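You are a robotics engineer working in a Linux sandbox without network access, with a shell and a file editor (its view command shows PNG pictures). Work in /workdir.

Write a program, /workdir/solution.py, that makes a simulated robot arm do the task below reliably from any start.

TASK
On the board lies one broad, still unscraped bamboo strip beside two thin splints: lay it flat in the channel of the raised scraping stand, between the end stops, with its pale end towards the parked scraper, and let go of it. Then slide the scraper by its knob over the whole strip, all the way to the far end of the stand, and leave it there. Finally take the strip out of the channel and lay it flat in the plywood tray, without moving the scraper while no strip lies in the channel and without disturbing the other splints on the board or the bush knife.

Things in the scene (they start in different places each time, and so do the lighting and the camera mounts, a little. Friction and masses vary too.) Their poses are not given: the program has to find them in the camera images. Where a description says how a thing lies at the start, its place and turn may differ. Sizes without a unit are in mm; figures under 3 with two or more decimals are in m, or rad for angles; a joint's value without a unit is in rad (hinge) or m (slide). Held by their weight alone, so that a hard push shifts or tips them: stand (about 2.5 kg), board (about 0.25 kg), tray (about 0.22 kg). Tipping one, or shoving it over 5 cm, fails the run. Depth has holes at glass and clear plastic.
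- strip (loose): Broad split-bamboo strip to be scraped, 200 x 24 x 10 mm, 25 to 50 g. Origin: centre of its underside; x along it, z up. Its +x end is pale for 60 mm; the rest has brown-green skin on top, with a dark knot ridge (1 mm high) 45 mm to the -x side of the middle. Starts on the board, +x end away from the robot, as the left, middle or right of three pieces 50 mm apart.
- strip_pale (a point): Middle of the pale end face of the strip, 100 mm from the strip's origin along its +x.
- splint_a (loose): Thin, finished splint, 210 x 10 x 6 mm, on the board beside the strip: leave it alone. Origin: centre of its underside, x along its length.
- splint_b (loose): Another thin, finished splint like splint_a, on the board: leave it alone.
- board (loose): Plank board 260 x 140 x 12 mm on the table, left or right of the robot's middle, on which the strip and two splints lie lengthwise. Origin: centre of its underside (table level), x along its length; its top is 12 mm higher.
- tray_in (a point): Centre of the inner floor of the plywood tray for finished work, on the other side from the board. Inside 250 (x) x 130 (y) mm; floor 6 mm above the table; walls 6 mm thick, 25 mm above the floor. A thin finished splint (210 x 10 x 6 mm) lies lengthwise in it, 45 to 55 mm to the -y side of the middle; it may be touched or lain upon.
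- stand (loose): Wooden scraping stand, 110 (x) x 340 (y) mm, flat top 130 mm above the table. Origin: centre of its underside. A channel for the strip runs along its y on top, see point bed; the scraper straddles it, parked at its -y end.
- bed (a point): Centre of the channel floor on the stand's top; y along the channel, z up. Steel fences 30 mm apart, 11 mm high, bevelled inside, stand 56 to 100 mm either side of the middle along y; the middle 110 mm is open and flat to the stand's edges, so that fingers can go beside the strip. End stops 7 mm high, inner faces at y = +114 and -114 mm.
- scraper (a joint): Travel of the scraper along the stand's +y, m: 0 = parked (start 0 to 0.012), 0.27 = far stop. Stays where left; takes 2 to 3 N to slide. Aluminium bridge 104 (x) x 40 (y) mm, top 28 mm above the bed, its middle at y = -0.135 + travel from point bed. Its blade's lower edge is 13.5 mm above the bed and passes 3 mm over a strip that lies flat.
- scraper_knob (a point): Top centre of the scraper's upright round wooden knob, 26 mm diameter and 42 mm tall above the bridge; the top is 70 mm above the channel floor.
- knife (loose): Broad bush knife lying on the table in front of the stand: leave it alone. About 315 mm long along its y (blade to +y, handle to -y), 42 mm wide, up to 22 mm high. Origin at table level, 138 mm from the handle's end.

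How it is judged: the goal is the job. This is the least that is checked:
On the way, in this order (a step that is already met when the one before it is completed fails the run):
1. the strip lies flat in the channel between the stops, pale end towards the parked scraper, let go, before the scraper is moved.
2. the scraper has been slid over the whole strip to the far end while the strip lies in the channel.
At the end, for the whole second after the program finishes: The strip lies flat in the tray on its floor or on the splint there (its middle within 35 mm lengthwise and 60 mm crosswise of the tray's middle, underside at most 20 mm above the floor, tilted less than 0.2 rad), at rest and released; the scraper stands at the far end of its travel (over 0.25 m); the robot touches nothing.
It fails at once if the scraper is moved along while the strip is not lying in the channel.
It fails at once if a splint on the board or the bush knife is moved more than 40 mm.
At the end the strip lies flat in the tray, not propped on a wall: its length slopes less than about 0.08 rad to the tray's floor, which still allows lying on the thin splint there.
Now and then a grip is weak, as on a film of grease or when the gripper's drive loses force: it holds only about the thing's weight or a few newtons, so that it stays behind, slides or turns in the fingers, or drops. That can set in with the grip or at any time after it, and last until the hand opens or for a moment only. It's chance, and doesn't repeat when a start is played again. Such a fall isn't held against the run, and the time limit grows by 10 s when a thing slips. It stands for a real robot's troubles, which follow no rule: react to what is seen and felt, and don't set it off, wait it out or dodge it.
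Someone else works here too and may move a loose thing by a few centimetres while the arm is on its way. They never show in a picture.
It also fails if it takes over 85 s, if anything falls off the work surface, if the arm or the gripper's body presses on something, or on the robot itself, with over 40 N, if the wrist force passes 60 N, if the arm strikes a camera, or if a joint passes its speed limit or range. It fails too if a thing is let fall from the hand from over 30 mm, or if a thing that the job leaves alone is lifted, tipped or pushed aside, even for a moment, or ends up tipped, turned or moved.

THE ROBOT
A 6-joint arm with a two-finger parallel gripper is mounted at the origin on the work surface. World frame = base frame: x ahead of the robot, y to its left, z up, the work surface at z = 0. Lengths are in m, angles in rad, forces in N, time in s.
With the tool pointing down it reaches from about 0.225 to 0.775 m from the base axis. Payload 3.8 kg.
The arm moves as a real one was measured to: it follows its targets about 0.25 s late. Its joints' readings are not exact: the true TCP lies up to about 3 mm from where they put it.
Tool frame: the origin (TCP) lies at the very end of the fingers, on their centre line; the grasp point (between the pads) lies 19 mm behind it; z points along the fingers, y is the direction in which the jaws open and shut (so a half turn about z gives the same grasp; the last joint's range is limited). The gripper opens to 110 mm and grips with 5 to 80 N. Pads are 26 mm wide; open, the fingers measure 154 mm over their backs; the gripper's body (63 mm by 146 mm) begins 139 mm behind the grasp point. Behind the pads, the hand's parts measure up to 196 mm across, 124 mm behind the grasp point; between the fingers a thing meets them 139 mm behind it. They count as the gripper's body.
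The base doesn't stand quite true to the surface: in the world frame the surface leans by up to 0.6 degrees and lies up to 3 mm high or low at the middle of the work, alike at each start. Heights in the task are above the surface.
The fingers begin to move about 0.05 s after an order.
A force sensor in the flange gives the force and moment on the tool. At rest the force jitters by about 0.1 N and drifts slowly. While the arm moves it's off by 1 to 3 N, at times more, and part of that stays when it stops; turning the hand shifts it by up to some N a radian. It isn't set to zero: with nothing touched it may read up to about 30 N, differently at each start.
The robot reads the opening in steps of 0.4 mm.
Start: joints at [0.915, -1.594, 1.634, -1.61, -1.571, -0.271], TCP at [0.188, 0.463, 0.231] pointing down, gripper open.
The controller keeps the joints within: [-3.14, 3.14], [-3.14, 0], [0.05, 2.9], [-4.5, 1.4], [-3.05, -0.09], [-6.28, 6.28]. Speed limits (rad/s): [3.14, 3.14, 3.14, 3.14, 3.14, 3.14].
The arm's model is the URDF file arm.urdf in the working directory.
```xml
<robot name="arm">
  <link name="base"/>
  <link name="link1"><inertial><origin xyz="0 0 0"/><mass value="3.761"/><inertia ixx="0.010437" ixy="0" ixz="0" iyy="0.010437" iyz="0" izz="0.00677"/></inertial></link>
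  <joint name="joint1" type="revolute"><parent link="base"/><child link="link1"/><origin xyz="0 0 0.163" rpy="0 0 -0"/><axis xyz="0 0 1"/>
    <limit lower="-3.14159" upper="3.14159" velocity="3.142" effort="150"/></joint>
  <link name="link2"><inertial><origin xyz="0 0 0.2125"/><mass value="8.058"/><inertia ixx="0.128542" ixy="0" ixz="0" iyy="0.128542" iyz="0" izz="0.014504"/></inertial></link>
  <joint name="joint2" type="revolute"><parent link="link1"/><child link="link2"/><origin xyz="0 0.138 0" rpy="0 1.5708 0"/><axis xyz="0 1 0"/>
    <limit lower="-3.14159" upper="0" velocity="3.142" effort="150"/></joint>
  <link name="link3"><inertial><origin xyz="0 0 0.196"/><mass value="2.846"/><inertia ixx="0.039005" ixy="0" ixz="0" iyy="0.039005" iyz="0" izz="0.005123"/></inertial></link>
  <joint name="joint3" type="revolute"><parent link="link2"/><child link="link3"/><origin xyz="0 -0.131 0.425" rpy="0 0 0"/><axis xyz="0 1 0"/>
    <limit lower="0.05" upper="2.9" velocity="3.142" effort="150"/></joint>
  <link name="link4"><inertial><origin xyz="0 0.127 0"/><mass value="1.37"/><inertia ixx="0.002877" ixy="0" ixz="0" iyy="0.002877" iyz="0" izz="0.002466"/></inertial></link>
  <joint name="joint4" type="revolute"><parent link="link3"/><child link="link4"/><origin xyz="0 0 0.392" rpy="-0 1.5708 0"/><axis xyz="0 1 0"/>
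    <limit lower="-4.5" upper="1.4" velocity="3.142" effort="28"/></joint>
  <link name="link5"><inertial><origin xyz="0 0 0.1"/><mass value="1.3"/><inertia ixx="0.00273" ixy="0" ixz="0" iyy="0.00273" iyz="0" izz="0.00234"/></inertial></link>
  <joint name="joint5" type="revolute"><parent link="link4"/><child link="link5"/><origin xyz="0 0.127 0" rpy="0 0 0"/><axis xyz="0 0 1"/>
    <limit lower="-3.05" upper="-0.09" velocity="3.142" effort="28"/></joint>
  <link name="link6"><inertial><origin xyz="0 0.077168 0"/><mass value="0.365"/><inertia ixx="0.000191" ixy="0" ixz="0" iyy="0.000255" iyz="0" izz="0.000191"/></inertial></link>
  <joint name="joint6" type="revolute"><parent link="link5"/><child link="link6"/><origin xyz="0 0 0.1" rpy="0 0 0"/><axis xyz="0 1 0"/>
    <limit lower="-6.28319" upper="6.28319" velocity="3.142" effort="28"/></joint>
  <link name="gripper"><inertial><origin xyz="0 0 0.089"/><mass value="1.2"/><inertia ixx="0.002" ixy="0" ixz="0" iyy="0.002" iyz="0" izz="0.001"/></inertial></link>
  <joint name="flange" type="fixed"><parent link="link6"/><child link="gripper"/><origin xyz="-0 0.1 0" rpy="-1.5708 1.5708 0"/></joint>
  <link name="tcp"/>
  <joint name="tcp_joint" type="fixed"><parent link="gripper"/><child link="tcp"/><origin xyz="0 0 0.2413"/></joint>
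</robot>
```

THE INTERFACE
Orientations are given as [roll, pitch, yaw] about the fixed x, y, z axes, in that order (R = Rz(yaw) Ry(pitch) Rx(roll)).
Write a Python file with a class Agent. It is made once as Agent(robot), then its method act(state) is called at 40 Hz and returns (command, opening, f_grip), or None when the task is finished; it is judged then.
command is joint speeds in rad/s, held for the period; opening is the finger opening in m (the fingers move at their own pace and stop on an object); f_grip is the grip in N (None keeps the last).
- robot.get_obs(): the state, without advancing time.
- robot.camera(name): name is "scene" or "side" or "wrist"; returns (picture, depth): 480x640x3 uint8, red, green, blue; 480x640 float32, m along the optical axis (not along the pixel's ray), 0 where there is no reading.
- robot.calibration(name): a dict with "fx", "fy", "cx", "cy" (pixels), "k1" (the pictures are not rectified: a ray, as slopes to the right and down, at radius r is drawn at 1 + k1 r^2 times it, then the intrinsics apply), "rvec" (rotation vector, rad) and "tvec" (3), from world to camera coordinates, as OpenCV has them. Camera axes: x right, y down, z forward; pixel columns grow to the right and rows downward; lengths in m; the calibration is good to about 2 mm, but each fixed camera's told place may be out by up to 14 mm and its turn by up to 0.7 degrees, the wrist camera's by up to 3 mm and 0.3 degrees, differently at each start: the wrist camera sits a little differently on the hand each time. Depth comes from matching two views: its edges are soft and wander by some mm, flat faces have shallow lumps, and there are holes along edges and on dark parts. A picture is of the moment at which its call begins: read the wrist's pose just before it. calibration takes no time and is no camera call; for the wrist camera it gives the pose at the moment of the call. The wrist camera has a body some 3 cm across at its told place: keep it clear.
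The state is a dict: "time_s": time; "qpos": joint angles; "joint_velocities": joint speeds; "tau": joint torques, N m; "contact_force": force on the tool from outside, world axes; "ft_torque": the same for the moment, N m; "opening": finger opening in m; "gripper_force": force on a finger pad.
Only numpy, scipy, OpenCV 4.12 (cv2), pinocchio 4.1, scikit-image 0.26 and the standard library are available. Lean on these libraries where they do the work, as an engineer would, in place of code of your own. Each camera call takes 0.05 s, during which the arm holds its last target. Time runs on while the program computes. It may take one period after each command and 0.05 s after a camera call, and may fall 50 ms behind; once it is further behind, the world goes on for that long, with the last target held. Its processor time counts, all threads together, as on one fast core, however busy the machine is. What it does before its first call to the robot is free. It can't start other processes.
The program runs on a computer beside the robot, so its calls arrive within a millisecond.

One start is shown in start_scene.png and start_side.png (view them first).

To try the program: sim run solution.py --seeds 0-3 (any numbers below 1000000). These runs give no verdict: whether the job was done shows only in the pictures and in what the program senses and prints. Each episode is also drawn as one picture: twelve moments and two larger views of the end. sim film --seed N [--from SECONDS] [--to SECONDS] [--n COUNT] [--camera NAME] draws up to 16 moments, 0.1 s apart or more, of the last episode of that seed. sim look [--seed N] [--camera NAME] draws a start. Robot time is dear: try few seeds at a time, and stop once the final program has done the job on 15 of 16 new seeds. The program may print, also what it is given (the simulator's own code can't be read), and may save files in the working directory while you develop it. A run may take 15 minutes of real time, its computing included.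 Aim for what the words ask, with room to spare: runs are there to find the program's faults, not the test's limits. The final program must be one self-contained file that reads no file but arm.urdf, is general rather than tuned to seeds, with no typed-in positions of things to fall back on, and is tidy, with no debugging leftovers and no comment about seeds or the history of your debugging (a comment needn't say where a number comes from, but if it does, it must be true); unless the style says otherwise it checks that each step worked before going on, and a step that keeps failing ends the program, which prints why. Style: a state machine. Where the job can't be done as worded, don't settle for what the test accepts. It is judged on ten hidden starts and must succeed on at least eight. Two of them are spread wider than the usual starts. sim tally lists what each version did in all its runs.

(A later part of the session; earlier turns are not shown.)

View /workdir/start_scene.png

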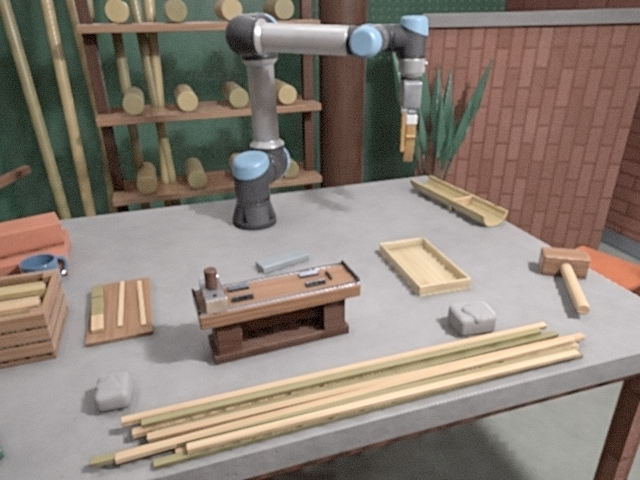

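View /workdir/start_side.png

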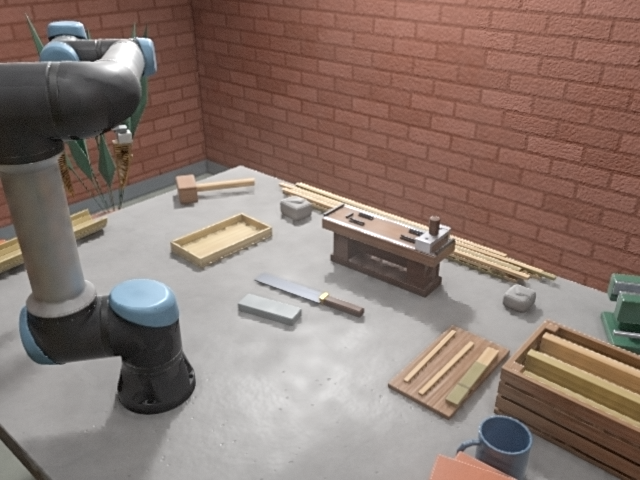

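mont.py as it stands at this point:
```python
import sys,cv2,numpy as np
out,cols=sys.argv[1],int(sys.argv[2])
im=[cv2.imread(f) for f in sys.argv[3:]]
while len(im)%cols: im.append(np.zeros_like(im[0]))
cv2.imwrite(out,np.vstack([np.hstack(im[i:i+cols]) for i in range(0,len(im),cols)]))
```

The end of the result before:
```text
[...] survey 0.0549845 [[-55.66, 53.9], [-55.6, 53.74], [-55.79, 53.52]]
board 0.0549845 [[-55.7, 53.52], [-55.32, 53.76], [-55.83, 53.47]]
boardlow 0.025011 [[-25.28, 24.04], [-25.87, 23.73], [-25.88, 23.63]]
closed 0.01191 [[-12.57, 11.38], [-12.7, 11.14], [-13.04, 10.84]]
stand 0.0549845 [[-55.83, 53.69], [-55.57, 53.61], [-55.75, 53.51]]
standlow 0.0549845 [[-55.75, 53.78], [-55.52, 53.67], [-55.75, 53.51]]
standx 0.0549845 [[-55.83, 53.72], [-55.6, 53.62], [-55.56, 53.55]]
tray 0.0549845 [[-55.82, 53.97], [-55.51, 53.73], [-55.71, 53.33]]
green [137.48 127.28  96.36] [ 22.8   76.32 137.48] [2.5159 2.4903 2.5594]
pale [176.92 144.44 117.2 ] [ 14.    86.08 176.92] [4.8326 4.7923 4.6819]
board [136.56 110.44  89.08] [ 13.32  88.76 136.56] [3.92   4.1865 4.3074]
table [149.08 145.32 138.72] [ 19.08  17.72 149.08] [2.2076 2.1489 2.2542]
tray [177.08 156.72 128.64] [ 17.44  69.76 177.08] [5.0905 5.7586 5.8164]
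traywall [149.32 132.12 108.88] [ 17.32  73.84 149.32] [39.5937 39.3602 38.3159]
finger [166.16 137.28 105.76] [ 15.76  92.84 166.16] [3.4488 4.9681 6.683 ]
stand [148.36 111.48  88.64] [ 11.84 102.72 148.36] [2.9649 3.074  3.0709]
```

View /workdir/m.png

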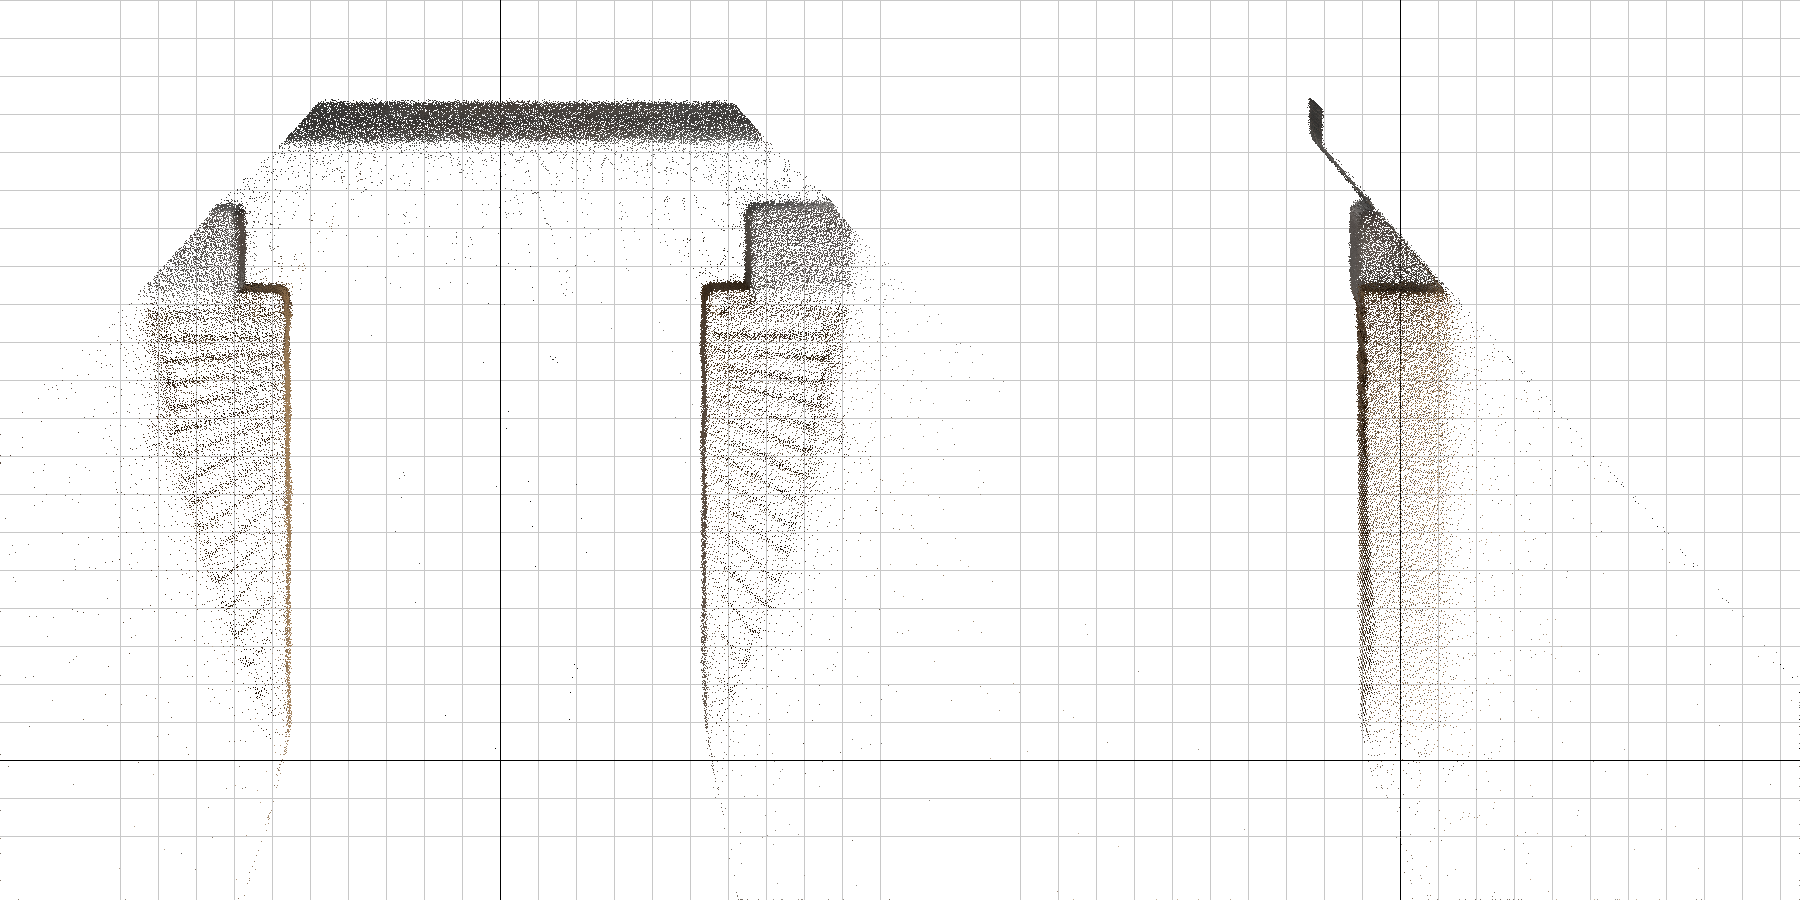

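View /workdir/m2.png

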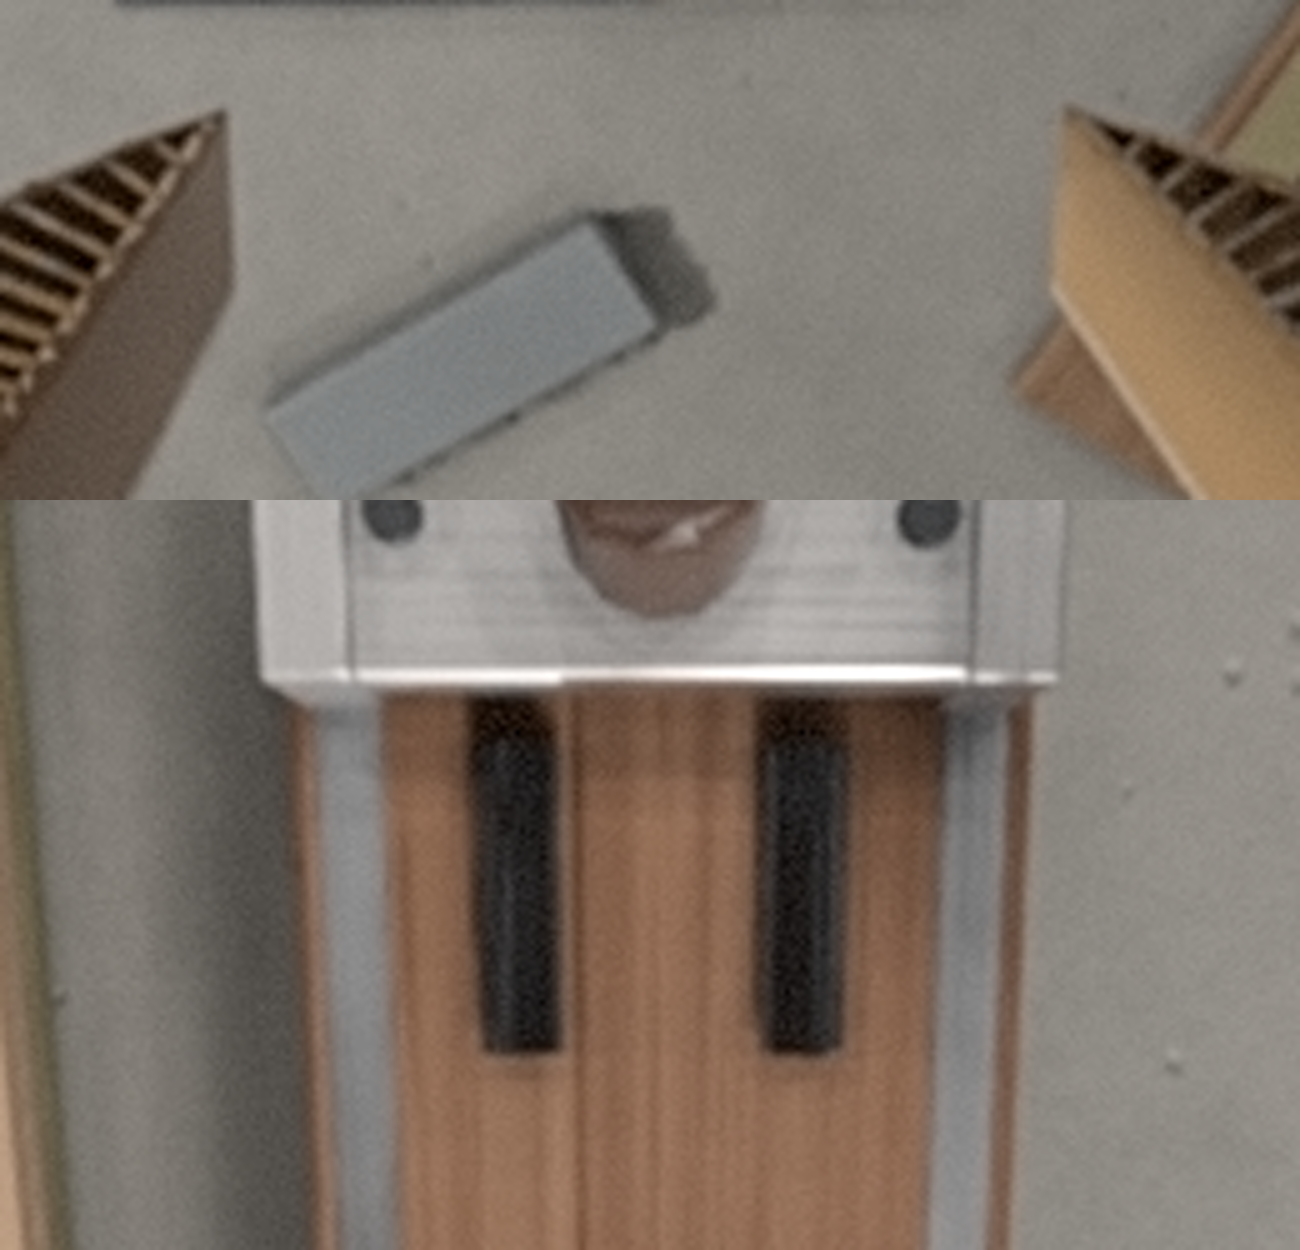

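```bash
cd /workdir; cat > solution.py <<'E'
"""Scrape a bamboo strip: board -> channel of the stand -> scraper stroke -> tray.

Everything is measured with the wrist camera.  Poses are pinocchio SE3 in the
world frame, all with z up:
  hand   at the TCP, x towards the camera's side, y along the jaws' travel
  strip  centre of its top face, x towards the pale end
  stand  centre of the channel floor, x towards the scraper's parked end
  tray   centre of the plane of its rim, x lengthwise
"""
from collections import Counter

import cv2
import numpy as np
import pinocchio as pin

cv2.setNumThreads(1)

DT = 0.025

# The things, m.
STRIP_SIZE, STRIP_THICK = (0.200, 0.024), 0.010
BOARD_SIZE, BOARD_TOP = (0.260, 0.140), 0.012
TRAY_SIZE, TRAY_RIM, TRAY_DEPTH = (0.262, 0.142), 0.031, 0.025
STAND_SIZE, STAND_TOP = (0.340, 0.110), 0.130
END_STOP = 0.114          # from the middle of the bed
KNOB_END = 0.135          # the knob's distance from the middle at either end of its travel
KNOB_TOP, KNOB_WIDTH = 0.070, 0.026
BRIDGE_HALF = 0.020

# The hand, m.
PAD_HALF = 0.013
FINGER_LENGTH = 0.1245    # from the tip to the ledge at the finger's root
FINGER_PROFILE = np.array([(0, 0.003), (0.05, 0.023), (0.10, 0.038), (0.165, 0.043)])  # height, thickness
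BODY_EDGE = (0.024, 0.160)  # x, z of the edge that cuts off the bottom of the picture

# How the work is done.
STRIP_OPENING, STRIP_GRIP = 0.038, 30.0
KNOB_OPENING, KNOB_GRIP = 0.056, 8.0
GRIP_DEPTH = 0.008        # fingertips below the strip's top
KNOB_GRIP_HEIGHT = 0.038  # fingertips above the bed
TRAVEL_HEIGHT = 0.230     # fingertips above the table: clears the knob
LOOK_REACH = (0.27, 0.72)
FAST, CARRY, SLOW, CREEP = 0.40, 0.25, 0.035, 0.006  # mean speeds, m/s
TURN_RATE = 1.1           # mean, rad/s
JOINT_SPEED_CAP = 2.7
BUMP_FORCE, JAM_FORCE, STOP_FORCE = 7.0, 16.0, 3.5
MAX_TRIES = 4


class GiveUp(Exception):
    """The job cannot go on; the message says why."""


# ---------------------------------------------------------------- geometry

def pose(x=0.0, y=0.0, z=0.0, yaw=0.0, pitch=0.0, roll=0.0):
    return pin.SE3(pin.rpy.rpyToMatrix(float(roll), float(pitch), float(yaw)), np.array([x, y, z], float))


def yaw_of(frame):
    return np.arctan2(frame.rotation[1, 0], frame.rotation[0, 0])


def level(frame, z=None):
    """The frame without its tilt, optionally at another height."""
    x, y, own_z = frame.translation
    return pose(x, y, own_z if z is None else z, yaw_of(frame))


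def to_world(frame, points):
    return points @ frame.rotation.T + frame.translation


def to_local(frame, points):
    return (points - frame.translation) @ frame.rotation


def strip_ends(frame):
    return to_world(frame, np.array([[0.5, 0, 0], [-0.5, 0, 0]]) * STRIP_SIZE[0])


def apart(a, b):
    """Difference of two poses, as the larger shift of the ends of a strip lying in them."""
    return np.linalg.norm(strip_ends(a) - strip_ends(b), axis=1).max()


def span(half, step):
    count = int(round(half / step))
    return np.arange(-count, count + 1) * step


def trimmed_fit(rows, values, start, limits):
    """Least squares that leaves out residuals above each limit in turn: (solution, inliers)."""
    solution = np.array(start, float)
    for limit in limits:
        residual = values - rows @ solution
        keep = np.abs(residual) < limit
        if keep.any():
            solution += np.linalg.lstsq(rows[keep], residual[keep], rcond=1e-6)[0]
    return solution, keep


def fit_plane(frame, points, limits):
    """The frame lifted and tilted onto most of the given local points, and their share."""
    rows = np.column_stack([points[:, :2], np.ones(len(points))])
    (dx, dy, z), keep = trimmed_fit(rows, points[:, 2], (0, 0, np.median(points[:, 2])), limits)
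    return frame * pose(z=z, pitch=-np.arctan(dx), roll=np.arctan(dy)), keep.mean()


# -------------------------------------------------------------- perception

class View:
    """One wrist picture with a world point for each pixel (NaN where unknown)."""

    def __init__(self, lens, camera, picture, points, hand):
        self.lens, self.camera, self.picture, self.points, self.hand = lens, camera, picture, points, hand

    def project(self, points):
        local = to_local(self.camera, points)
        ray = local[..., :2] / np.maximum(local[..., 2:], 0.01)
        ray *= 1 + self.lens["k1"] * np.minimum((ray ** 2).sum(-1, keepdims=True), 2.0)
        return ray * (self.lens["fx"], self.lens["fy"]) + (self.lens["cx"], self.lens["cy"])

    def hide(self, frame, corners):
        """Forget the pixels covered by a convex body, and its soft edge."""
        hull = cv2.convexHull(self.project(to_world(frame, np.array(corners))).round().astype(np.int32))
        mask = np.zeros(self.points.shape[:2], np.uint8)
        cv2.fillConvexPoly(mask, hull, 1)
        cv2.polylines(mask, [hull], True, 1, 12)
        self.points[mask > 0] = np.nan

    def sample(self, frame, xs, ys, image=None):
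        """What is seen in line with a grid on the frame's plane: local points, or the image's values."""
        x, y = np.meshgrid(xs, ys, indexing="ij")
        pixels = self.project(to_world(frame, np.dstack([x, y, 0 * x]))).astype(np.float32)
        if image is not None:
            return cv2.remap(image, pixels, None, cv2.INTER_NEAREST)
        return to_local(frame, cv2.remap(self.points, pixels, None, cv2.INTER_NEAREST, borderValue=(np.nan,) * 3))

    def cloud(self, frame, stride=2):
        return to_local(frame, known(self.points[::stride, ::stride]))


def known(points):
    return points[np.isfinite(points[..., 2])]


class WristCamera:
    def __init__(self, robot):
        self.robot = robot
        self.offset = np.zeros(3)  # error of the told camera place, in the hand frame
        lens = robot.calibration("wrist")
        matrix = np.array([[lens["fx"], 0, lens["cx"]], [0, lens["fy"], lens["cy"]], [0, 0, 1]])
        pixels = np.dstack(np.meshgrid(np.arange(640), np.arange(480))).astype(np.float32)
        slopes = cv2.undistortPoints(pixels.reshape(-1, 1, 2), matrix, np.array([lens["k1"], 0, 0, 0]))
        self.rays = np.dstack([slopes.reshape(480, 640, 2), np.ones((480, 640), np.float32)])

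    def raw_view(self, hand):
        lens = self.robot.calibration("wrist")
        picture, depth = self.robot.camera("wrist")
        camera = pin.SE3(pin.exp3(np.array(lens["rvec"])), np.array(lens["tvec"])).inverse()
        camera.translation = camera.translation - hand.rotation @ self.offset
        share = cv2.blur((depth > 0).astype(np.float32), (7, 7))
        filled = cv2.blur(depth, (7, 7)) / np.where(share > 0.2, share, np.float32(np.nan))
        depth = np.where(depth > 0, depth, filled)
        return View(lens, camera, picture, cv2.transform(self.rays * depth[..., None], camera.homogeneous[:3]), hand)

    def view(self, hand, opening):
        """A view without the robot's own hand."""
        view = self.raw_view(hand)
        for side in (-1, 1):
            view.hide(hand, [(x, side * (opening / 2 + y), z) for z, thick in FINGER_PROFILE
                             for y in (0, thick) for x in (-PAD_HALF, PAD_HALF)])
        x, z = BODY_EDGE
        view.hide(hand, [(x, y, z + up) for y in (-0.08, 0.08) for up in (0, 0.03)])
        return view

    def align_to_fingers(self, hand, opening):
        """Correct the camera's told place by where it sees the open fingers' faces and ledges."""
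        x, y, z = self.raw_view(hand).cloud(hand, 1).T
        beyond = np.abs(y) - opening / 2
        middle = np.abs(x) < 0.006
        face = middle & (np.abs(beyond) < 0.006) & (z > 0.02) & (z < 0.07)
        left, right = y[face & (y > 0)], y[face & (y < 0)]
        if min(len(left), len(right)) < 50:
            return False
        across = (np.median(left) + np.median(right)) / 2
        beyond = np.abs(y - across) - opening / 2
        ledge = z[middle & (np.abs(beyond - 0.006) < 0.0025) & (np.abs(z - FINGER_LENGTH) < 0.007)]
        if len(ledge) < 50:
            return False
        self.offset += (0, across, np.median(ledge) - FINGER_LENGTH)
        return True


def box_mean(mask, size, cell, grow=0.0):
    length, width = (2 * int(round(((side + grow) / cell - 1) / 2)) + 1 for side in size)
    return cv2.blur(mask.astype(np.float32), (width, length), borderType=cv2.BORDER_CONSTANT)


def ring_mean(mask, size, cell, inner, outer):
    small, large = ((size[0] + grow) * (size[1] + grow) for grow in (inner, outer))
    return (large * box_mean(mask, size, cell, outer) - small * box_mean(mask, size, cell, inner)) / (large - small)


def vote(height, low, high):
    """+1 where the height is in the range, -1 where it is not, 0 where it is unknown."""
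    return 2 * ((height > low) & (height < high)).astype(np.int8) - np.isfinite(height)


def stand_score(height, cell):
    votes = vote(height, -0.012, 0.08)
    return (box_mean(votes, STAND_SIZE, cell) - ring_mean(votes, STAND_SIZE, cell, 0, 0.05)) / 2


def board_score(height, cell):
    votes = vote(height, -0.0035, 0.014)
    return (2 * box_mean(votes, BOARD_SIZE, cell) - ring_mean(votes, BOARD_SIZE, cell, 0, 0.04)) / 3


def tray_score(height, cell):
    floor = vote(height + TRAY_DEPTH, -0.003, 0.0035)
    rim = vote(height, -0.016, 0.008)
    return (box_mean(floor, TRAY_SIZE, cell, -0.03) + ring_mean(rim, TRAY_SIZE, cell, -0.014, 0.002)) / 2


def strip_score(height, cell):
    """Share of a strip's length over which there is a ridge of its width."""
    def beside(distance):
        return np.roll(height, int(round(distance / cell)), axis=1)
    top = np.minimum(height, np.minimum(beside(-0.008), beside(0.008)))
    ridge = top - np.maximum(beside(-0.017), beside(0.017)) > 0.003
    return box_mean(ridge, (STRIP_SIZE[0], 3 * cell), cell)


def search(view, centre, radius, turns, cell, score):
    """Slide and turn a pattern over the plane of `centre`: (score, pose) for each turn, best first."""
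    grid = span(radius, cell)
    height = view.sample(centre, grid, grid)[..., 2].astype(np.float32)
    found = []
    for turn in turns:
        matrix = cv2.getRotationMatrix2D((len(grid) // 2,) * 2, -np.degrees(turn), 1)
        scores = score(cv2.warpAffine(height, matrix, height.shape, flags=cv2.INTER_NEAREST, borderValue=np.nan), cell)
        _, best, _, (column, row) = cv2.minMaxLoc(scores)
        found.append((best, centre * pose(yaw=turn) * pose(grid[row], grid[column])))
    return sorted(found, key=lambda item: -item[0])


def fit_outline(view, frame, size, low, high, reach):
    """Fit a rectangle to the edges where the height leaves low..high, looked for within
    `reach` (at the ends, at the sides) of its outline.
    Returns the pose and, for front, left, back and right, the share of the edge that agrees."""
    rows, gaps, edge_of, counts = [], [], [], []
    for edge in range(4):
        turn, end_or_side = edge * np.pi / 2, edge % 2
        out = span(reach[end_or_side], 0.0005)
        along = span(size[1 - end_or_side] / 2 - 0.007, 0.002)
        height = view.sample(frame * pose(yaw=turn), size[end_or_side] / 2 + out, along)[..., 2]
        votes = vote(height, low, high)
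        leaves = (votes[:-1] > 0) & (votes[1:] < 0)
        hit = leaves.any(axis=0)
        rows += [(np.cos(turn), np.sin(turn), -place) for place in along[hit]]
        gaps += list(out[leaves.argmax(axis=0)[hit]])
        edge_of += [edge] * hit.sum()
        counts.append(len(along))
    if not rows:
        return frame, np.zeros(4)
    (x, y, yaw), keep = trimmed_fit(np.array(rows), np.array(gaps), (0, 0, 0), (1.0, 0.008, 0.005, 0.0035))
    return frame * pose(x, y, yaw=yaw), np.bincount(np.array(edge_of)[keep], minlength=4) / counts


def find_table(view):
    points = view.cloud(pose(), 6)
    return fit_plane(pose(), points[np.abs(points[:, 2]) < 0.02], (0.008, 0.004, 0.003, 0.002))[0]


def refine_stand(view, stand):
    top = known(view.sample(stand, span(0.16, 0.004), span(0.048, 0.003)))
    top = top[np.abs(top[:, 2]) < 0.008]
    if len(top) < 150:
        return None
    stand, _ = fit_plane(stand, top, (0.003, 0.0015, 0.0015))
    for reach in (0.014, 0.006):
        stand, edges = fit_outline(view, stand, STAND_SIZE, -0.008, 0.014, (reach, reach))
    return stand if min(edges[1], edges[3]) > 0.15 else None


def find_stand(view, near):
    score, stand = search(view, near, 0.28, span(0.35, 0.05), 0.004, stand_score)[0]
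    return refine_stand(view, stand) if score > 0.25 else None


def find_knob(view, stand):
    """Centre of the knob's top in the stand's frame."""
    points = view.cloud(stand)
    top = points[np.all(np.abs(points - (0, 0, KNOB_TOP)) < (0.2, 0.06, 0.004), axis=1)]
    return np.median(top, axis=0) if len(top) > 25 else None


def find_tray(view, near):
    score, tray = search(view, near, 0.24, span(0.36, 0.04), 0.004, tray_score)[0]
    tray, edges = fit_outline(view, tray, TRAY_SIZE, -0.012, 0.008, (0.012, 0.012))
    return tray if score > 0.1 and min(edges[1], edges[3], max(edges[0], edges[2])) > 0.2 else None


def refine_strip(view, strip):
    """Fit the strip's top face near a guess; None if what lies there has another shape."""
    for reach in ((0.06, 0.010), (0.02, 0.007), (0.012, 0.005)):
        top = known(view.sample(strip, span(0.07, 0.002), span(0.006, 0.001)))
        if len(top) < 300:
            return None
        middle = np.median(top, axis=0) * (0, 1, 1)
        strip, flat = fit_plane(strip * pose(*middle), top - middle, (0.015, 0.004, 0.002))
        strip, edges = fit_outline(view, strip, STRIP_SIZE, -0.004, 0.004, reach)
    beyond = view.sample(strip, np.array([-0.125, -0.11, 0.11, 0.125]), span(0.004, 0.002))[..., 2]
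    goes_on = (np.abs(beyond) < 0.002).reshape(2, -1).mean(axis=1).max() > 0.8
    fits = flat > 0.8 and min(edges[1], edges[3]) > 0.2 and max(edges[0], edges[2]) > 0.5
    return strip if fits and not goes_on else None


def find_strip(view, near, radius=0.19):
    turns = np.arange(0, np.pi, np.pi / 48)
    for score, guess in search(view, level(near), radius, turns, 0.002, strip_score)[:8]:
        if score > 0.12:
            seen = known(view.sample(guess, span(0.03, 0.002), span(0.004, 0.002)))
            strip = refine_strip(view, guess * pose(*np.median(seen, axis=0))) if len(seen) else None
            if strip is not None:
                return strip
    return None


def pale_end_first(view, strip):
    """The strip's pose with x towards its pale end; None if no green skin shows."""
    greenness = []
    for end in (0.075, -0.075):
        grid = strip, end + span(0.016, 0.002), span(0.005, 0.001)
        colours = view.sample(*grid, view.picture)[np.abs(view.sample(*grid)[..., 2]) < 0.004]
        if len(colours) < 20:
            return None
        red, green, _ = colours.mean(axis=0)
        greenness.append(np.log(green / red))
    if abs(greenness[0] - greenness[1]) < 0.03:
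        return None
    return strip if greenness[0] < greenness[1] else strip * pose(yaw=np.pi)


def find_held_strip(view):
    """The strip's pose in the hand, from the half that sticks out under the camera."""
    points = view.cloud(view.hand, 1)
    points = points[(np.abs(points[:, 1]) < 0.006) & (points[:, 0] > 0.015)]
    x, _, z = points.T
    close = points[(x < 0.05) & (np.abs(z - GRIP_DEPTH) < 0.025)]
    if len(close) < 100:
        return None
    rows = np.column_stack([x, np.ones(len(x))])
    (slope, top), keep = trimmed_fit(rows, z, np.polyfit(close[:, 0], close[:, 2], 1), (0.003, 0.003))
    keep &= x < 0.16
    if keep.sum() < 100:
        return None
    pitch = -np.arctan(slope)
    end = np.percentile(x[keep], 99.5) / np.cos(pitch)
    return pose(z=top, pitch=pitch) * pose(end - STRIP_SIZE[0] / 2)


def choose_grip(view, strip):
    """The hand's pose on the strip, as near its middle and as deep as things beside it allow."""
    points = view.cloud(strip)
    points = points[np.all(np.abs(points[:, :2]) < 0.2, axis=1) & (points[:, 2] > -STRIP_THICK)]
    points = points[np.any(np.abs(points) > (0.105, 0.017, 0.012), axis=1)]
    options = []
    for depth in (GRIP_DEPTH, 0.005):
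        for shift in span(0.03, 0.01):
            grip = pose(shift, z=-depth)
            x, y, z = to_local(grip, points).T
            back = STRIP_OPENING / 2 + np.interp(z, *FINGER_PROFILE.T) + 0.003
            fingers = (np.abs(x) < PAD_HALF + 0.004) & (np.abs(y) < back) & (z > 0)
            body = (x > -0.04) & (x < 0.1) & (np.abs(y) < 0.08) & (z > 0.15)
            hits = np.count_nonzero(fingers | body)
            options.append((max(hits - 5, 0) + 100 * abs(shift) + 2000 * (GRIP_DEPTH - depth), grip))
    return min(options, key=lambda option: option[0])[1]


def lies_in_channel(strip, stand):
    pale, dark = ends = to_local(stand, strip_ends(strip))
    inside = np.all(np.abs(ends - (0, 0, STRIP_THICK)) < (END_STOP + 0.004, 0.006, 0.002))
    return inside and pale[0] > dark[0]


def lies_in_tray(strip, tray):
    local = tray.actInv(strip)
    x, y, z = local.translation
    return (abs(x) < 0.03 and abs(y) < 0.055 and z + TRAY_DEPTH - STRIP_THICK < 0.01
            and abs(local.rotation[2, 0]) < 0.05 and local.rotation[2, 2] > np.cos(0.15))


# ------------------------------------------------------------------ motion

class Arm:
    """Straight-line moves of the hand.  Motions are generators that yield joint speeds."""

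    HAND_IN_TCP = pose(pitch=np.pi)

    def __init__(self):
        self.model = pin.buildModelFromUrdf("arm.urdf")
        self.data = self.model.createData()
        self.tcp = self.model.getFrameId("tcp")
        self.state = self.target = None
        self.opening, self.grip = 0.110, STRIP_GRIP

    def sense(self, state):
        self.state = state
        if self.target is None:
            self.target = np.array(state["qpos"])

    def hand_at(self, joints):
        pin.framesForwardKinematics(self.model, self.data, np.asarray(joints))
        return self.data.oMf[self.tcp] * self.HAND_IN_TCP

    @property
    def hand(self):
        return self.hand_at(self.state["qpos"])

    def solve(self, goal, joints):
        for _ in range(10):
            hand = self.hand_at(joints)
            error = np.r_[goal.translation - hand.translation, pin.log3(goal.rotation @ hand.rotation.T)]
            if np.abs(error).max() < 1e-6:
                room = np.minimum(joints - self.model.lowerPositionLimit, self.model.upperPositionLimit - joints)
                if room.min() > 0.03:
                    return joints
                break
            jacobian = pin.computeFrameJacobian(self.model, self.data, joints, self.tcp, pin.LOCAL_WORLD_ALIGNED)
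            joints = joints + np.linalg.solve(jacobian, error)
        raise GiveUp(f"{goal.translation.round(3)} is out of the arm's reach")

    def step_to(self, joints):
        steps = int(np.abs(joints - self.target).max() / (JOINT_SPEED_CAP * DT)) + 1
        change = (joints - self.target) / steps
        for _ in range(steps):
            self.target = self.target + change
            yield change / DT

    def move(self, goal, speed, stop=None):
        """Minimum-jerk move of the target; returns False if `stop` cut it short."""
        start = self.hand_at(self.target)
        angles, goal_angles = (pin.rpy.matrixToRpy(frame.rotation) for frame in (start, goal))
        unwound_yaw = self.target[0] - self.target[5]
        angles[2] += 2 * np.pi * np.round((unwound_yaw - angles[2]) / (2 * np.pi))
        nearest_yaw = goal_angles[2] + 2 * np.pi * np.round((angles[2] - goal_angles[2]) / (2 * np.pi))
        if abs(nearest_yaw) < 4.2:
            goal_angles[2] = nearest_yaw
        shift, turn = goal.translation - start.translation, goal_angles - angles
        distance, angle = np.linalg.norm(shift), np.linalg.norm(turn)
        duration = max(distance / speed, angle / TURN_RATE, 1.7 * np.sqrt(distance), 0.8 * np.sqrt(angle))
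        for t in np.linspace(0, 1, int(duration / DT) + 2)[1:]:
            if stop and stop():
                return False
            s = t ** 3 * (10 - 15 * t + 6 * t * t)
            waypoint = pin.SE3(pin.rpy.rpyToMatrix(angles + s * turn), start.translation + s * shift)
            yield from self.step_to(self.solve(waypoint, self.target))
        return True

    def settle(self, stop=None):
        """Wait for the arm to catch up with its target; returns False if `stop` cut it short."""
        for _ in range(int(1.2 / DT)):
            if stop and stop():
                return False
            if apart(self.hand, self.hand_at(self.target)) < 0.0005:
                break
            yield np.zeros(6)
        return True

    def go(self, goal, speed, stop=None):
        return (yield from self.move(goal, speed, stop)) and (yield from self.settle(stop))

    def feel_to(self, goal, speed, limit):
        """Go to the goal unless something resists with over `limit` N; then stop, unload, return False."""
        way = goal.translation - self.hand.translation
        way /= np.linalg.norm(way)
        rest = np.array(self.state["contact_force"])
        if (yield from self.go(goal, speed, lambda: (rest - self.state["contact_force"]) @ way > limit)):
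            return True
        yield from self.step_to(self.solve(pose(*(-0.0007 * way)) * self.hand, self.target))
        yield from self.wait(0.3)
        yield from self.settle()
        return False

    def wait(self, seconds):
        for _ in range(round(seconds / DT)):
            yield np.zeros(6)

    def fingers(self, opening, grip=None):
        """Order an opening and wait until the fingers stand still."""
        self.opening, self.grip = opening, grip or self.grip
        yield from self.wait(0.2)
        for _ in range(15):
            before = self.state["opening"]
            yield from self.wait(0.1)
            if abs(self.state["opening"] - before) < 0.0005:
                break

    def grips(self, width):
        return abs(self.state["opening"] - width) < 0.004


# ----------------------------------------------------------- state machine

class Agent:
    """Each state is a generator that yields joint speeds and returns the next state."""

    def __init__(self, robot):
        self.arm = Arm()
        self.robot = robot
        self.camera = WristCamera(robot)
        self.table = self.stand = self.tray = self.strip = None
        self.knob = None   # in the stand's frame
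        self.held = None   # the strip in the hand's frame
        self.grip = None   # the hand in the strip's frame
        self.scraped = False
        self.setbacks = Counter()
        self.machine = self.run()

    def act(self, state):
        self.arm.sense(state)
        command = next(self.machine, None)
        return None if command is None else (command, self.arm.opening, self.arm.grip)

    def run(self):
        state = self.survey
        try:
            while state:
                state = yield from state()
            print("Done: the scraped strip lies in the tray.")
        except GiveUp as reason:
            print(f"Stopped in state '{state.__name__}': {reason}.")

    def retry(self, trouble, state):
        self.setbacks[trouble] += 1
        if self.setbacks[trouble] >= MAX_TRIES:
            raise GiveUp(f"{trouble}, {MAX_TRIES} times")
        print(f"{self.arm.state['time_s']:.1f} s: {trouble}; going to '{state.__name__}'.")
        return state

    # Helpers of the states.

    def look(self):
        self.arm.sense(self.robot.get_obs())
        return self.camera.view(self.arm.hand, self.arm.state["opening"])

    def look_past_strip(self):
        """Measure the strip in the hand and return the view without it; None if it is not held."""
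        view = self.look()
        self.held = None if self.dropped() else find_held_strip(view)
        if self.held is None:
            return None
        length, width = STRIP_SIZE
        view.hide(view.hand * self.held, [(x * length, y * width, z) for x in (-0.5, 0.5)
                                          for y in (-0.5, 0.5) for z in (0, -STRIP_THICK)])
        return view

    def dropped(self):
        """Whether the fingers have lost the strip; keeps track of where they last had it."""
        if self.arm.grips(STRIP_SIZE[1]):
            self.strip = self.arm.hand * self.grip.inverse()
            return False
        return True

    def on_table(self, frame, height):
        return self.table * level(self.table.actInv(frame), height)

    def travel(self, goal, speed, stop=None):
        """Go to the goal, by way of the travel height unless it is close by."""
        here = self.arm.hand_at(self.arm.target)
        if apart(level(here, 0), level(goal, 0)) > 0.06:
            for end in (here, goal):
                if end.translation[2] < TRAVEL_HEIGHT - 0.01:
                    if not (yield from self.arm.move(level(end, TRAVEL_HEIGHT), speed, stop)):
                        return False
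        return (yield from self.arm.go(goal, speed, stop))

    def look_from(self, goal):
        radius = np.linalg.norm(goal.translation[:2])
        x, y = goal.translation[:2] * np.clip(radius, *LOOK_REACH) / radius
        yield from self.travel(pose(x, y, goal.translation[2], yaw_of(goal)), FAST)
        return self.look()

    def measure_stand(self, view):
        stand = find_stand(view, self.stand)
        knob = None if stand is None else find_knob(view, stand)
        if knob is not None:
            self.stand, self.knob = stand, knob
        return knob is not None

    def hand_for(self, strip, above=0.0):
        """The hand's pose that puts the held strip at the given pose."""
        return pose(z=above) * strip * self.held.inverse()

    def lay_down(self, strip):
        """Lower the held strip to a pose and let go; returns False, still holding, if it is blocked."""
        goal = self.hand_for(strip)
        tips = to_local(strip, to_world(goal, np.array([[PAD_HALF, 0, 0], [-PAD_HALF, 0, 0]])))
        goal = self.hand_for(strip, max(0.0, -STRIP_THICK - tips[:, 2].min()) + 0.0005)
        yield from self.arm.feel_to(goal, SLOW, BUMP_FORCE)
        if self.arm.hand.translation[2] > goal.translation[2] + 0.004 and not self.dropped():
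            yield from self.arm.go(pose(z=0.04) * self.arm.hand, CARRY)
            return False
        self.strip = strip
        if self.arm.grips(STRIP_SIZE[1]):
            yield from self.arm.fingers(STRIP_OPENING)
        yield from self.arm.move(pose(z=0.03) * self.arm.hand, CARRY)
        return True

    def across_stand(self, along, height):
        """A hand pose over the channel with the jaws opening along it."""
        return self.stand * pose(along, 0, height, yaw=np.pi / 2)

    # The states.

    def survey(self):
        """Find table, stand, tray and board in one picture from high up."""
        yield from self.arm.go(pose(0.46, 0, 0.46, pitch=-0.3), FAST)
        if not self.camera.align_to_fingers(self.arm.hand, self.arm.state["opening"]):
            yield from self.arm.fingers(0.110)
            return self.retry("the fingers are not seen", self.survey)
        yield from self.arm.fingers(0.004)
        view = self.look()
        self.table = find_table(view)
        found = []
        for name, height, yaw, pattern in (("stand", STAND_TOP, -np.pi / 2, stand_score),
                                           ("tray", TRAY_RIM, 0, tray_score),
                                           ("board", BOARD_TOP, 0, board_score)):
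            centre = self.table * pose(0.45, 0, height, yaw)
            score, thing = search(view, centre, 0.64, span(1.2, 0.06), 0.004, pattern)[0]
            if score < 0.25:
                yield from self.arm.fingers(0.110)
                return self.retry(f"the {name} is not seen", self.survey)
            found.append(thing)
        self.stand, self.tray, board = found
        self.strip = board * pose(z=STRIP_THICK)
        return self.inspect

    def inspect(self):
        """Look at the strip where it should lie and decide what it needs next."""
        self.arm.opening = 0.110
        view = yield from self.look_from(pose(z=0.11) * self.strip)
        strip = find_strip(view, self.strip)
        if strip is None:
            return self.retry("the strip is not where it was expected", self.seek)
        if np.linalg.norm(strip.translation - self.strip.translation) > 0.08:
            self.strip = strip
            return self.retry("the strip lies at the edge of the view", self.inspect)
        self.strip = pale_end_first(view, strip)
        if self.strip is None:
            self.strip = strip
            return self.retry("the strip's skin does not face up", self.inspect)
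        if self.scraped:
            tray = find_tray(view, self.tray)
            if tray is not None and lies_in_tray(self.strip, tray):
                return None
        elif self.strip.translation[2] > STAND_TOP - 0.02:
            if self.measure_stand(view) and lies_in_channel(self.strip, self.stand):
                return self.take_knob
        self.grip = choose_grip(view, self.strip)
        return self.pick

    def seek(self):
        """Search for a lost strip: where it was last known, then at each work place."""
        self.arm.opening = 0.110
        yield from self.arm.settle()
        last = self.strip
        for place in (last, last * pose(yaw=np.pi / 2), self.stand, self.stand * pose(y=-0.16), self.tray):
            view = yield from self.look_from(level(place, 0.27) * pose(-0.03))
            for height in (BOARD_TOP, STAND_TOP):
                strip = find_strip(view, self.on_table(place, height + STRIP_THICK), 0.28)
                if strip is not None:
                    turned = pale_end_first(view, strip)
                    self.strip = strip if turned is None else turned
                    return self.inspect
        raise GiveUp("the strip is nowhere to be seen")

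    def pick(self):
        """Look once more from just above the strip, grip it and lift it."""
        self.arm.opening = 0.070
        yield from self.travel(self.strip * self.grip * pose(z=0.04), FAST)
        strip = refine_strip(self.look(), self.strip)
        if strip is None or apart(strip, self.strip) > 0.008:
            return self.retry("the strip has moved", self.inspect)
        self.strip = strip
        self.arm.opening = STRIP_OPENING
        goal = strip * self.grip
        yield from self.arm.move(goal * pose(z=0.025), SLOW)
        yield from self.arm.feel_to(goal, SLOW, BUMP_FORCE)
        if apart(self.arm.hand, goal) > 0.004:
            yield from self.arm.move(goal * pose(z=0.05), CARRY)
            return self.retry("the fingers were blocked above the strip", self.inspect)
        yield from self.arm.fingers(0.0, STRIP_GRIP)
        if self.dropped():
            yield from self.arm.fingers(STRIP_OPENING)
            yield from self.arm.move(goal * pose(z=0.05), CARRY)
            return self.retry("the fingers did not close on the strip", self.inspect)
        yield from self.arm.go(pose(z=0.035) * goal, 2 * SLOW)
        if self.look_past_strip() is None:
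            self.strip = strip
            return self.retry("the strip stayed behind", self.inspect)
        return self.lay_in_tray if self.scraped else self.lay_in_channel

    def lay_in_channel(self):
        """Lay the strip midway between the scraper's bridge and the far end stop."""
        over = level(self.stand, TRAVEL_HEIGHT) * pose(-0.005 - self.held.translation[0])
        yield from self.travel(over, CARRY, self.dropped)
        view = self.look_past_strip()
        if view is None:
            return self.retry("the strip fell from the fingers", self.seek)
        if not self.measure_stand(view):
            return self.retry("the stand is not seen", self.lay_in_channel)
        free_end = min(self.knob[0] - BRIDGE_HALF, END_STOP)
        if free_end + END_STOP < STRIP_SIZE[0] + 0.004:
            raise GiveUp("the scraper stands over the empty channel")
        seat = pose((free_end - END_STOP) / 2, 0, STRIP_THICK)
        yield from self.arm.move(level(self.hand_for(self.stand * seat), TRAVEL_HEIGHT), CARRY)
        yield from self.arm.go(self.hand_for(self.stand * seat, 0.045), CARRY, self.dropped)
        view = self.look_past_strip()
        if view is None:
            return self.retry("the strip fell from the fingers", self.seek)
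        stand, knob = refine_stand(view, self.stand), find_knob(view, self.stand)
        if stand is None or knob is None or max(apart(stand, self.stand), abs(knob[0] - self.knob[0])) > 0.007:
            return self.retry("the stand has moved", self.lay_in_channel)
        self.stand = stand
        yield from self.arm.move(self.hand_for(stand * seat, 0.03), CARRY)
        if not (yield from self.lay_down(stand * seat)):
            return self.retry("the strip did not enter the channel", self.lay_in_channel)
        return self.inspect

    def take_knob(self):
        """Grip the knob so that one finger stands behind it."""
        self.arm.opening = KNOB_OPENING
        yield from self.travel(self.across_stand(self.knob[0], KNOB_TOP + 0.025), FAST)
        knob = find_knob(self.look(), self.stand)
        if knob is None or np.linalg.norm(knob - self.knob) > 0.012:
            return self.retry("the knob is not where it was expected", self.inspect)
        self.knob = knob
        if (yield from self.arm.feel_to(self.across_stand(knob[0] - 0.001, KNOB_GRIP_HEIGHT), 2 * SLOW, BUMP_FORCE)):
            yield from self.arm.fingers(0.0, KNOB_GRIP)
            if self.arm.grips(KNOB_WIDTH):
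                return self.scrape
        yield from self.arm.fingers(KNOB_OPENING)
        yield from self.arm.move(level(self.arm.hand, TRAVEL_HEIGHT), FAST)
        return self.retry("the knob was not gripped", self.inspect)

    def scrape(self):
        """Slide the scraper until the far stop is felt, let go and see where it stands."""
        if (yield from self.arm.feel_to(self.across_stand(0.006 - KNOB_END, KNOB_GRIP_HEIGHT), 0.08, JAM_FORCE)):
            yield from self.arm.feel_to(self.across_stand(-0.006 - KNOB_END, KNOB_GRIP_HEIGHT), CREEP, STOP_FORCE)
        yield from self.arm.fingers(KNOB_OPENING)
        yield from self.arm.move(level(self.arm.hand, TRAVEL_HEIGHT), CARRY)
        self.arm.opening = 0.110
        view = yield from self.look_from(pose(z=0.11) * self.strip)
        self.scraped = self.measure_stand(view) and self.knob[0] < 0.006 - KNOB_END
        return self.inspect if self.scraped else self.retry("the scraper is short of the far end", self.inspect)

    def lay_in_tray(self):
        """Lay the strip lengthwise in the middle of the tray."""
        seat = pose(z=STRIP_THICK - TRAY_DEPTH)
        for height in (0.12, 0.05):
            yield from self.travel(self.hand_for(self.tray * seat, height), CARRY, self.dropped)
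            view = self.look_past_strip()
            if view is None:
                return self.retry("the strip fell from the fingers", self.seek)
            tray = find_tray(view, self.tray)
            if tray is None:
                return self.retry("the tray is not seen", self.lay_in_tray)
            self.tray = tray
        yield from self.arm.move(self.hand_for(self.tray * seat, 0.035), CARRY)
        if not (yield from self.lay_down(self.tray * seat)):
            return self.retry("the strip did not reach the tray's floor", self.lay_in_tray)
        return self.inspect
E
cat > t1.py <<'E'
from ut import *
import time
from solution import *
o,l=pickle.load(open('d/p1.pkl','rb'))
class R:
    def calibration(s,n): return s.v['c']
    def camera(s,n): return s.v['im'],s.v['d']
r=R(); r.v=o[0]; cam=WristCamera(r)
def hand(v): return pin.SE3(v['T'])*Arm.HAND_IN_TCP
def V(i):
    r.v=o[i]; return cam.view(hand(o[i]),o[i]['st']['opening'])
def f(T): return None if T is None else np.r_[T.translation,pin.rpy.matrixToRpy(T.rotation)]
for i in (0,1,4,5,6,7):
    r.v=o[i]; cam.offset*=0; print(cam.align_to_fingers(hand(o[i]),o[i]['st']['opening']),cam.offset)
t=time.time(); v=V(0); print(time.time()-t); tb=find_table(v); print(f(tb)); F=[]
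for h,y,p in ((STAND_TOP,-np.pi/2,stand_score),(TRAY_RIM,0,tray_score),(BOARD_TOP,0,board_score)):
    t=time.time(); s,T=search(v,tb*pose(.45,0,h,y),.64,span(1.2,.06),.004,p)[0]; print(s,f(T),time.time()-t); F.append(T)
for i in (1,2,3):
    v=V(i); t=time.time(); s=find_strip(v,F[2]*pose(z=.01)); print('strip',f(s),f(pale_end_first(v,s)),time.time()-t,f(choose_grip(v,s)),time.time()-t)
for i in (0,4,5,6):
    v=V(i); t=time.time(); s=find_stand(v,F[0]); print('stand',f(s),find_knob(v,s),time.time()-t, fit_outline(v,s,STAND_SIZE,-.008,.014,(.006,.006))[1])
    im=v.sample(s,span(.2,.0005),span(.08,.0005),v.picture)[...,::-1].copy(); h=cm(v.sample(s,span(.2,.0005),span(.08,.0005))[...,2],-.02,.03)
    for a in (im,h):
        for y in (-.055,-.015,.015,.055): a[::3,int(round((y+.08)/.0005))]=(255,255,255)
        for x in (-.17,-.114,-.1,-.056,.056,.1,.17): a[int(round((x+.2)/.0005)),::3]=(255,255,255)
    cv2.imwrite(f'd/s{i}.png',np.hstack([im,h]))
v=V(7); print('tray',f(find_tray(v,F[1])))
v=V(3); im=v.picture[...,::-1].copy(); im[np.isnan(v.points[...,2])]//=2; cv2.imwrite('m2.png',im)
E
python3 t1.py; python3 mont.py m.png 3 d/s[456].png
```

View /workdir/m.png

View /workdir/m2.png

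```text
True [ 0.     -0.001  -0.0001]
True [ 0.     -0.001  -0.0001]
True [ 0.     -0.0011 -0.0002]
True [ 0.     -0.001  -0.0001]
True [ 0.     -0.001  -0.0001]
True [ 0.     -0.001  -0.0001]
0.006377220153808594
[0.     0.     0.0029 0.0013 0.0004 0.    ]
0.9824396967887878 [ 0.6981 -0.0042  0.1326 -0.0004  0.0013 -1.5708] 0.0408322811126709
0.8060131072998047 [0.3539 0.3989 0.0342 0.0014 0.0003 0.06  ] 0.03842020034790039
0.4755844175815582 [ 0.3479 -0.2839  0.0143  0.0009  0.0011 -0.6   ] 0.037259578704833984
strip [ 0.3795 -0.2528  0.0265 -0.0198  0.0055 -0.546 ] [ 0.3795 -0.2528  0.0265 -0.0198  0.0055 -0.546 ] 0.018350839614868164 [ 0.     0.    -0.008  0.    -0.     0.   ] 0.021879911422729492
strip [ 0.3786 -0.2532  0.0259  0.0051  0.0024 -0.5449] [ 0.3786 -0.2532  0.0259  0.0051  0.0024 -0.5449] 0.018430471420288086 [ 0.     0.    -0.008  0.    -0.     0.   ] 0.022829771041870117
strip [ 0.3798 -0.2527  0.0261  0.0193  0.0015 -0.5438] [ 0.3798 -0.2527  0.0261  0.0193  0.0015 -0.5438] 0.018042564392089844 [ 0.     0.    -0.008  0.    -0.     0.   ] 0.021812915802001953
stand [ 0.6975 -0.0028  0.1326  0.0006  0.0013 -1.5691] [ 0.1232 -0.0007  0.0695] 0.013318777084350586 [1.     0.8606 0.8367 0.9636]
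stand [ 0.7026 -0.0021  0.1321  0.0056 -0.0019 -1.5718] [ 0.1259 -0.      0.0692] 0.013638019561767578 [0.8776 0.697  0.7551 0.7576]
stand [ 0.7019 -0.0068  0.132   0.006  -0.0023 -1.5739] [0.1213 0.0006 0.0694] 0.013320207595825195 [0.9184 0.7333 0.     0.8909]
stand [ 0.6991 -0.0055  0.1319  0.0007  0.0011 -1.573 ] [0.1227 0.0006 0.0694] 0.013458967208862305 [0.7551 0.9576 0.6939 0.4909]
tray [0.3567 0.4074 0.0343 0.0014 0.0003 0.0878]
```

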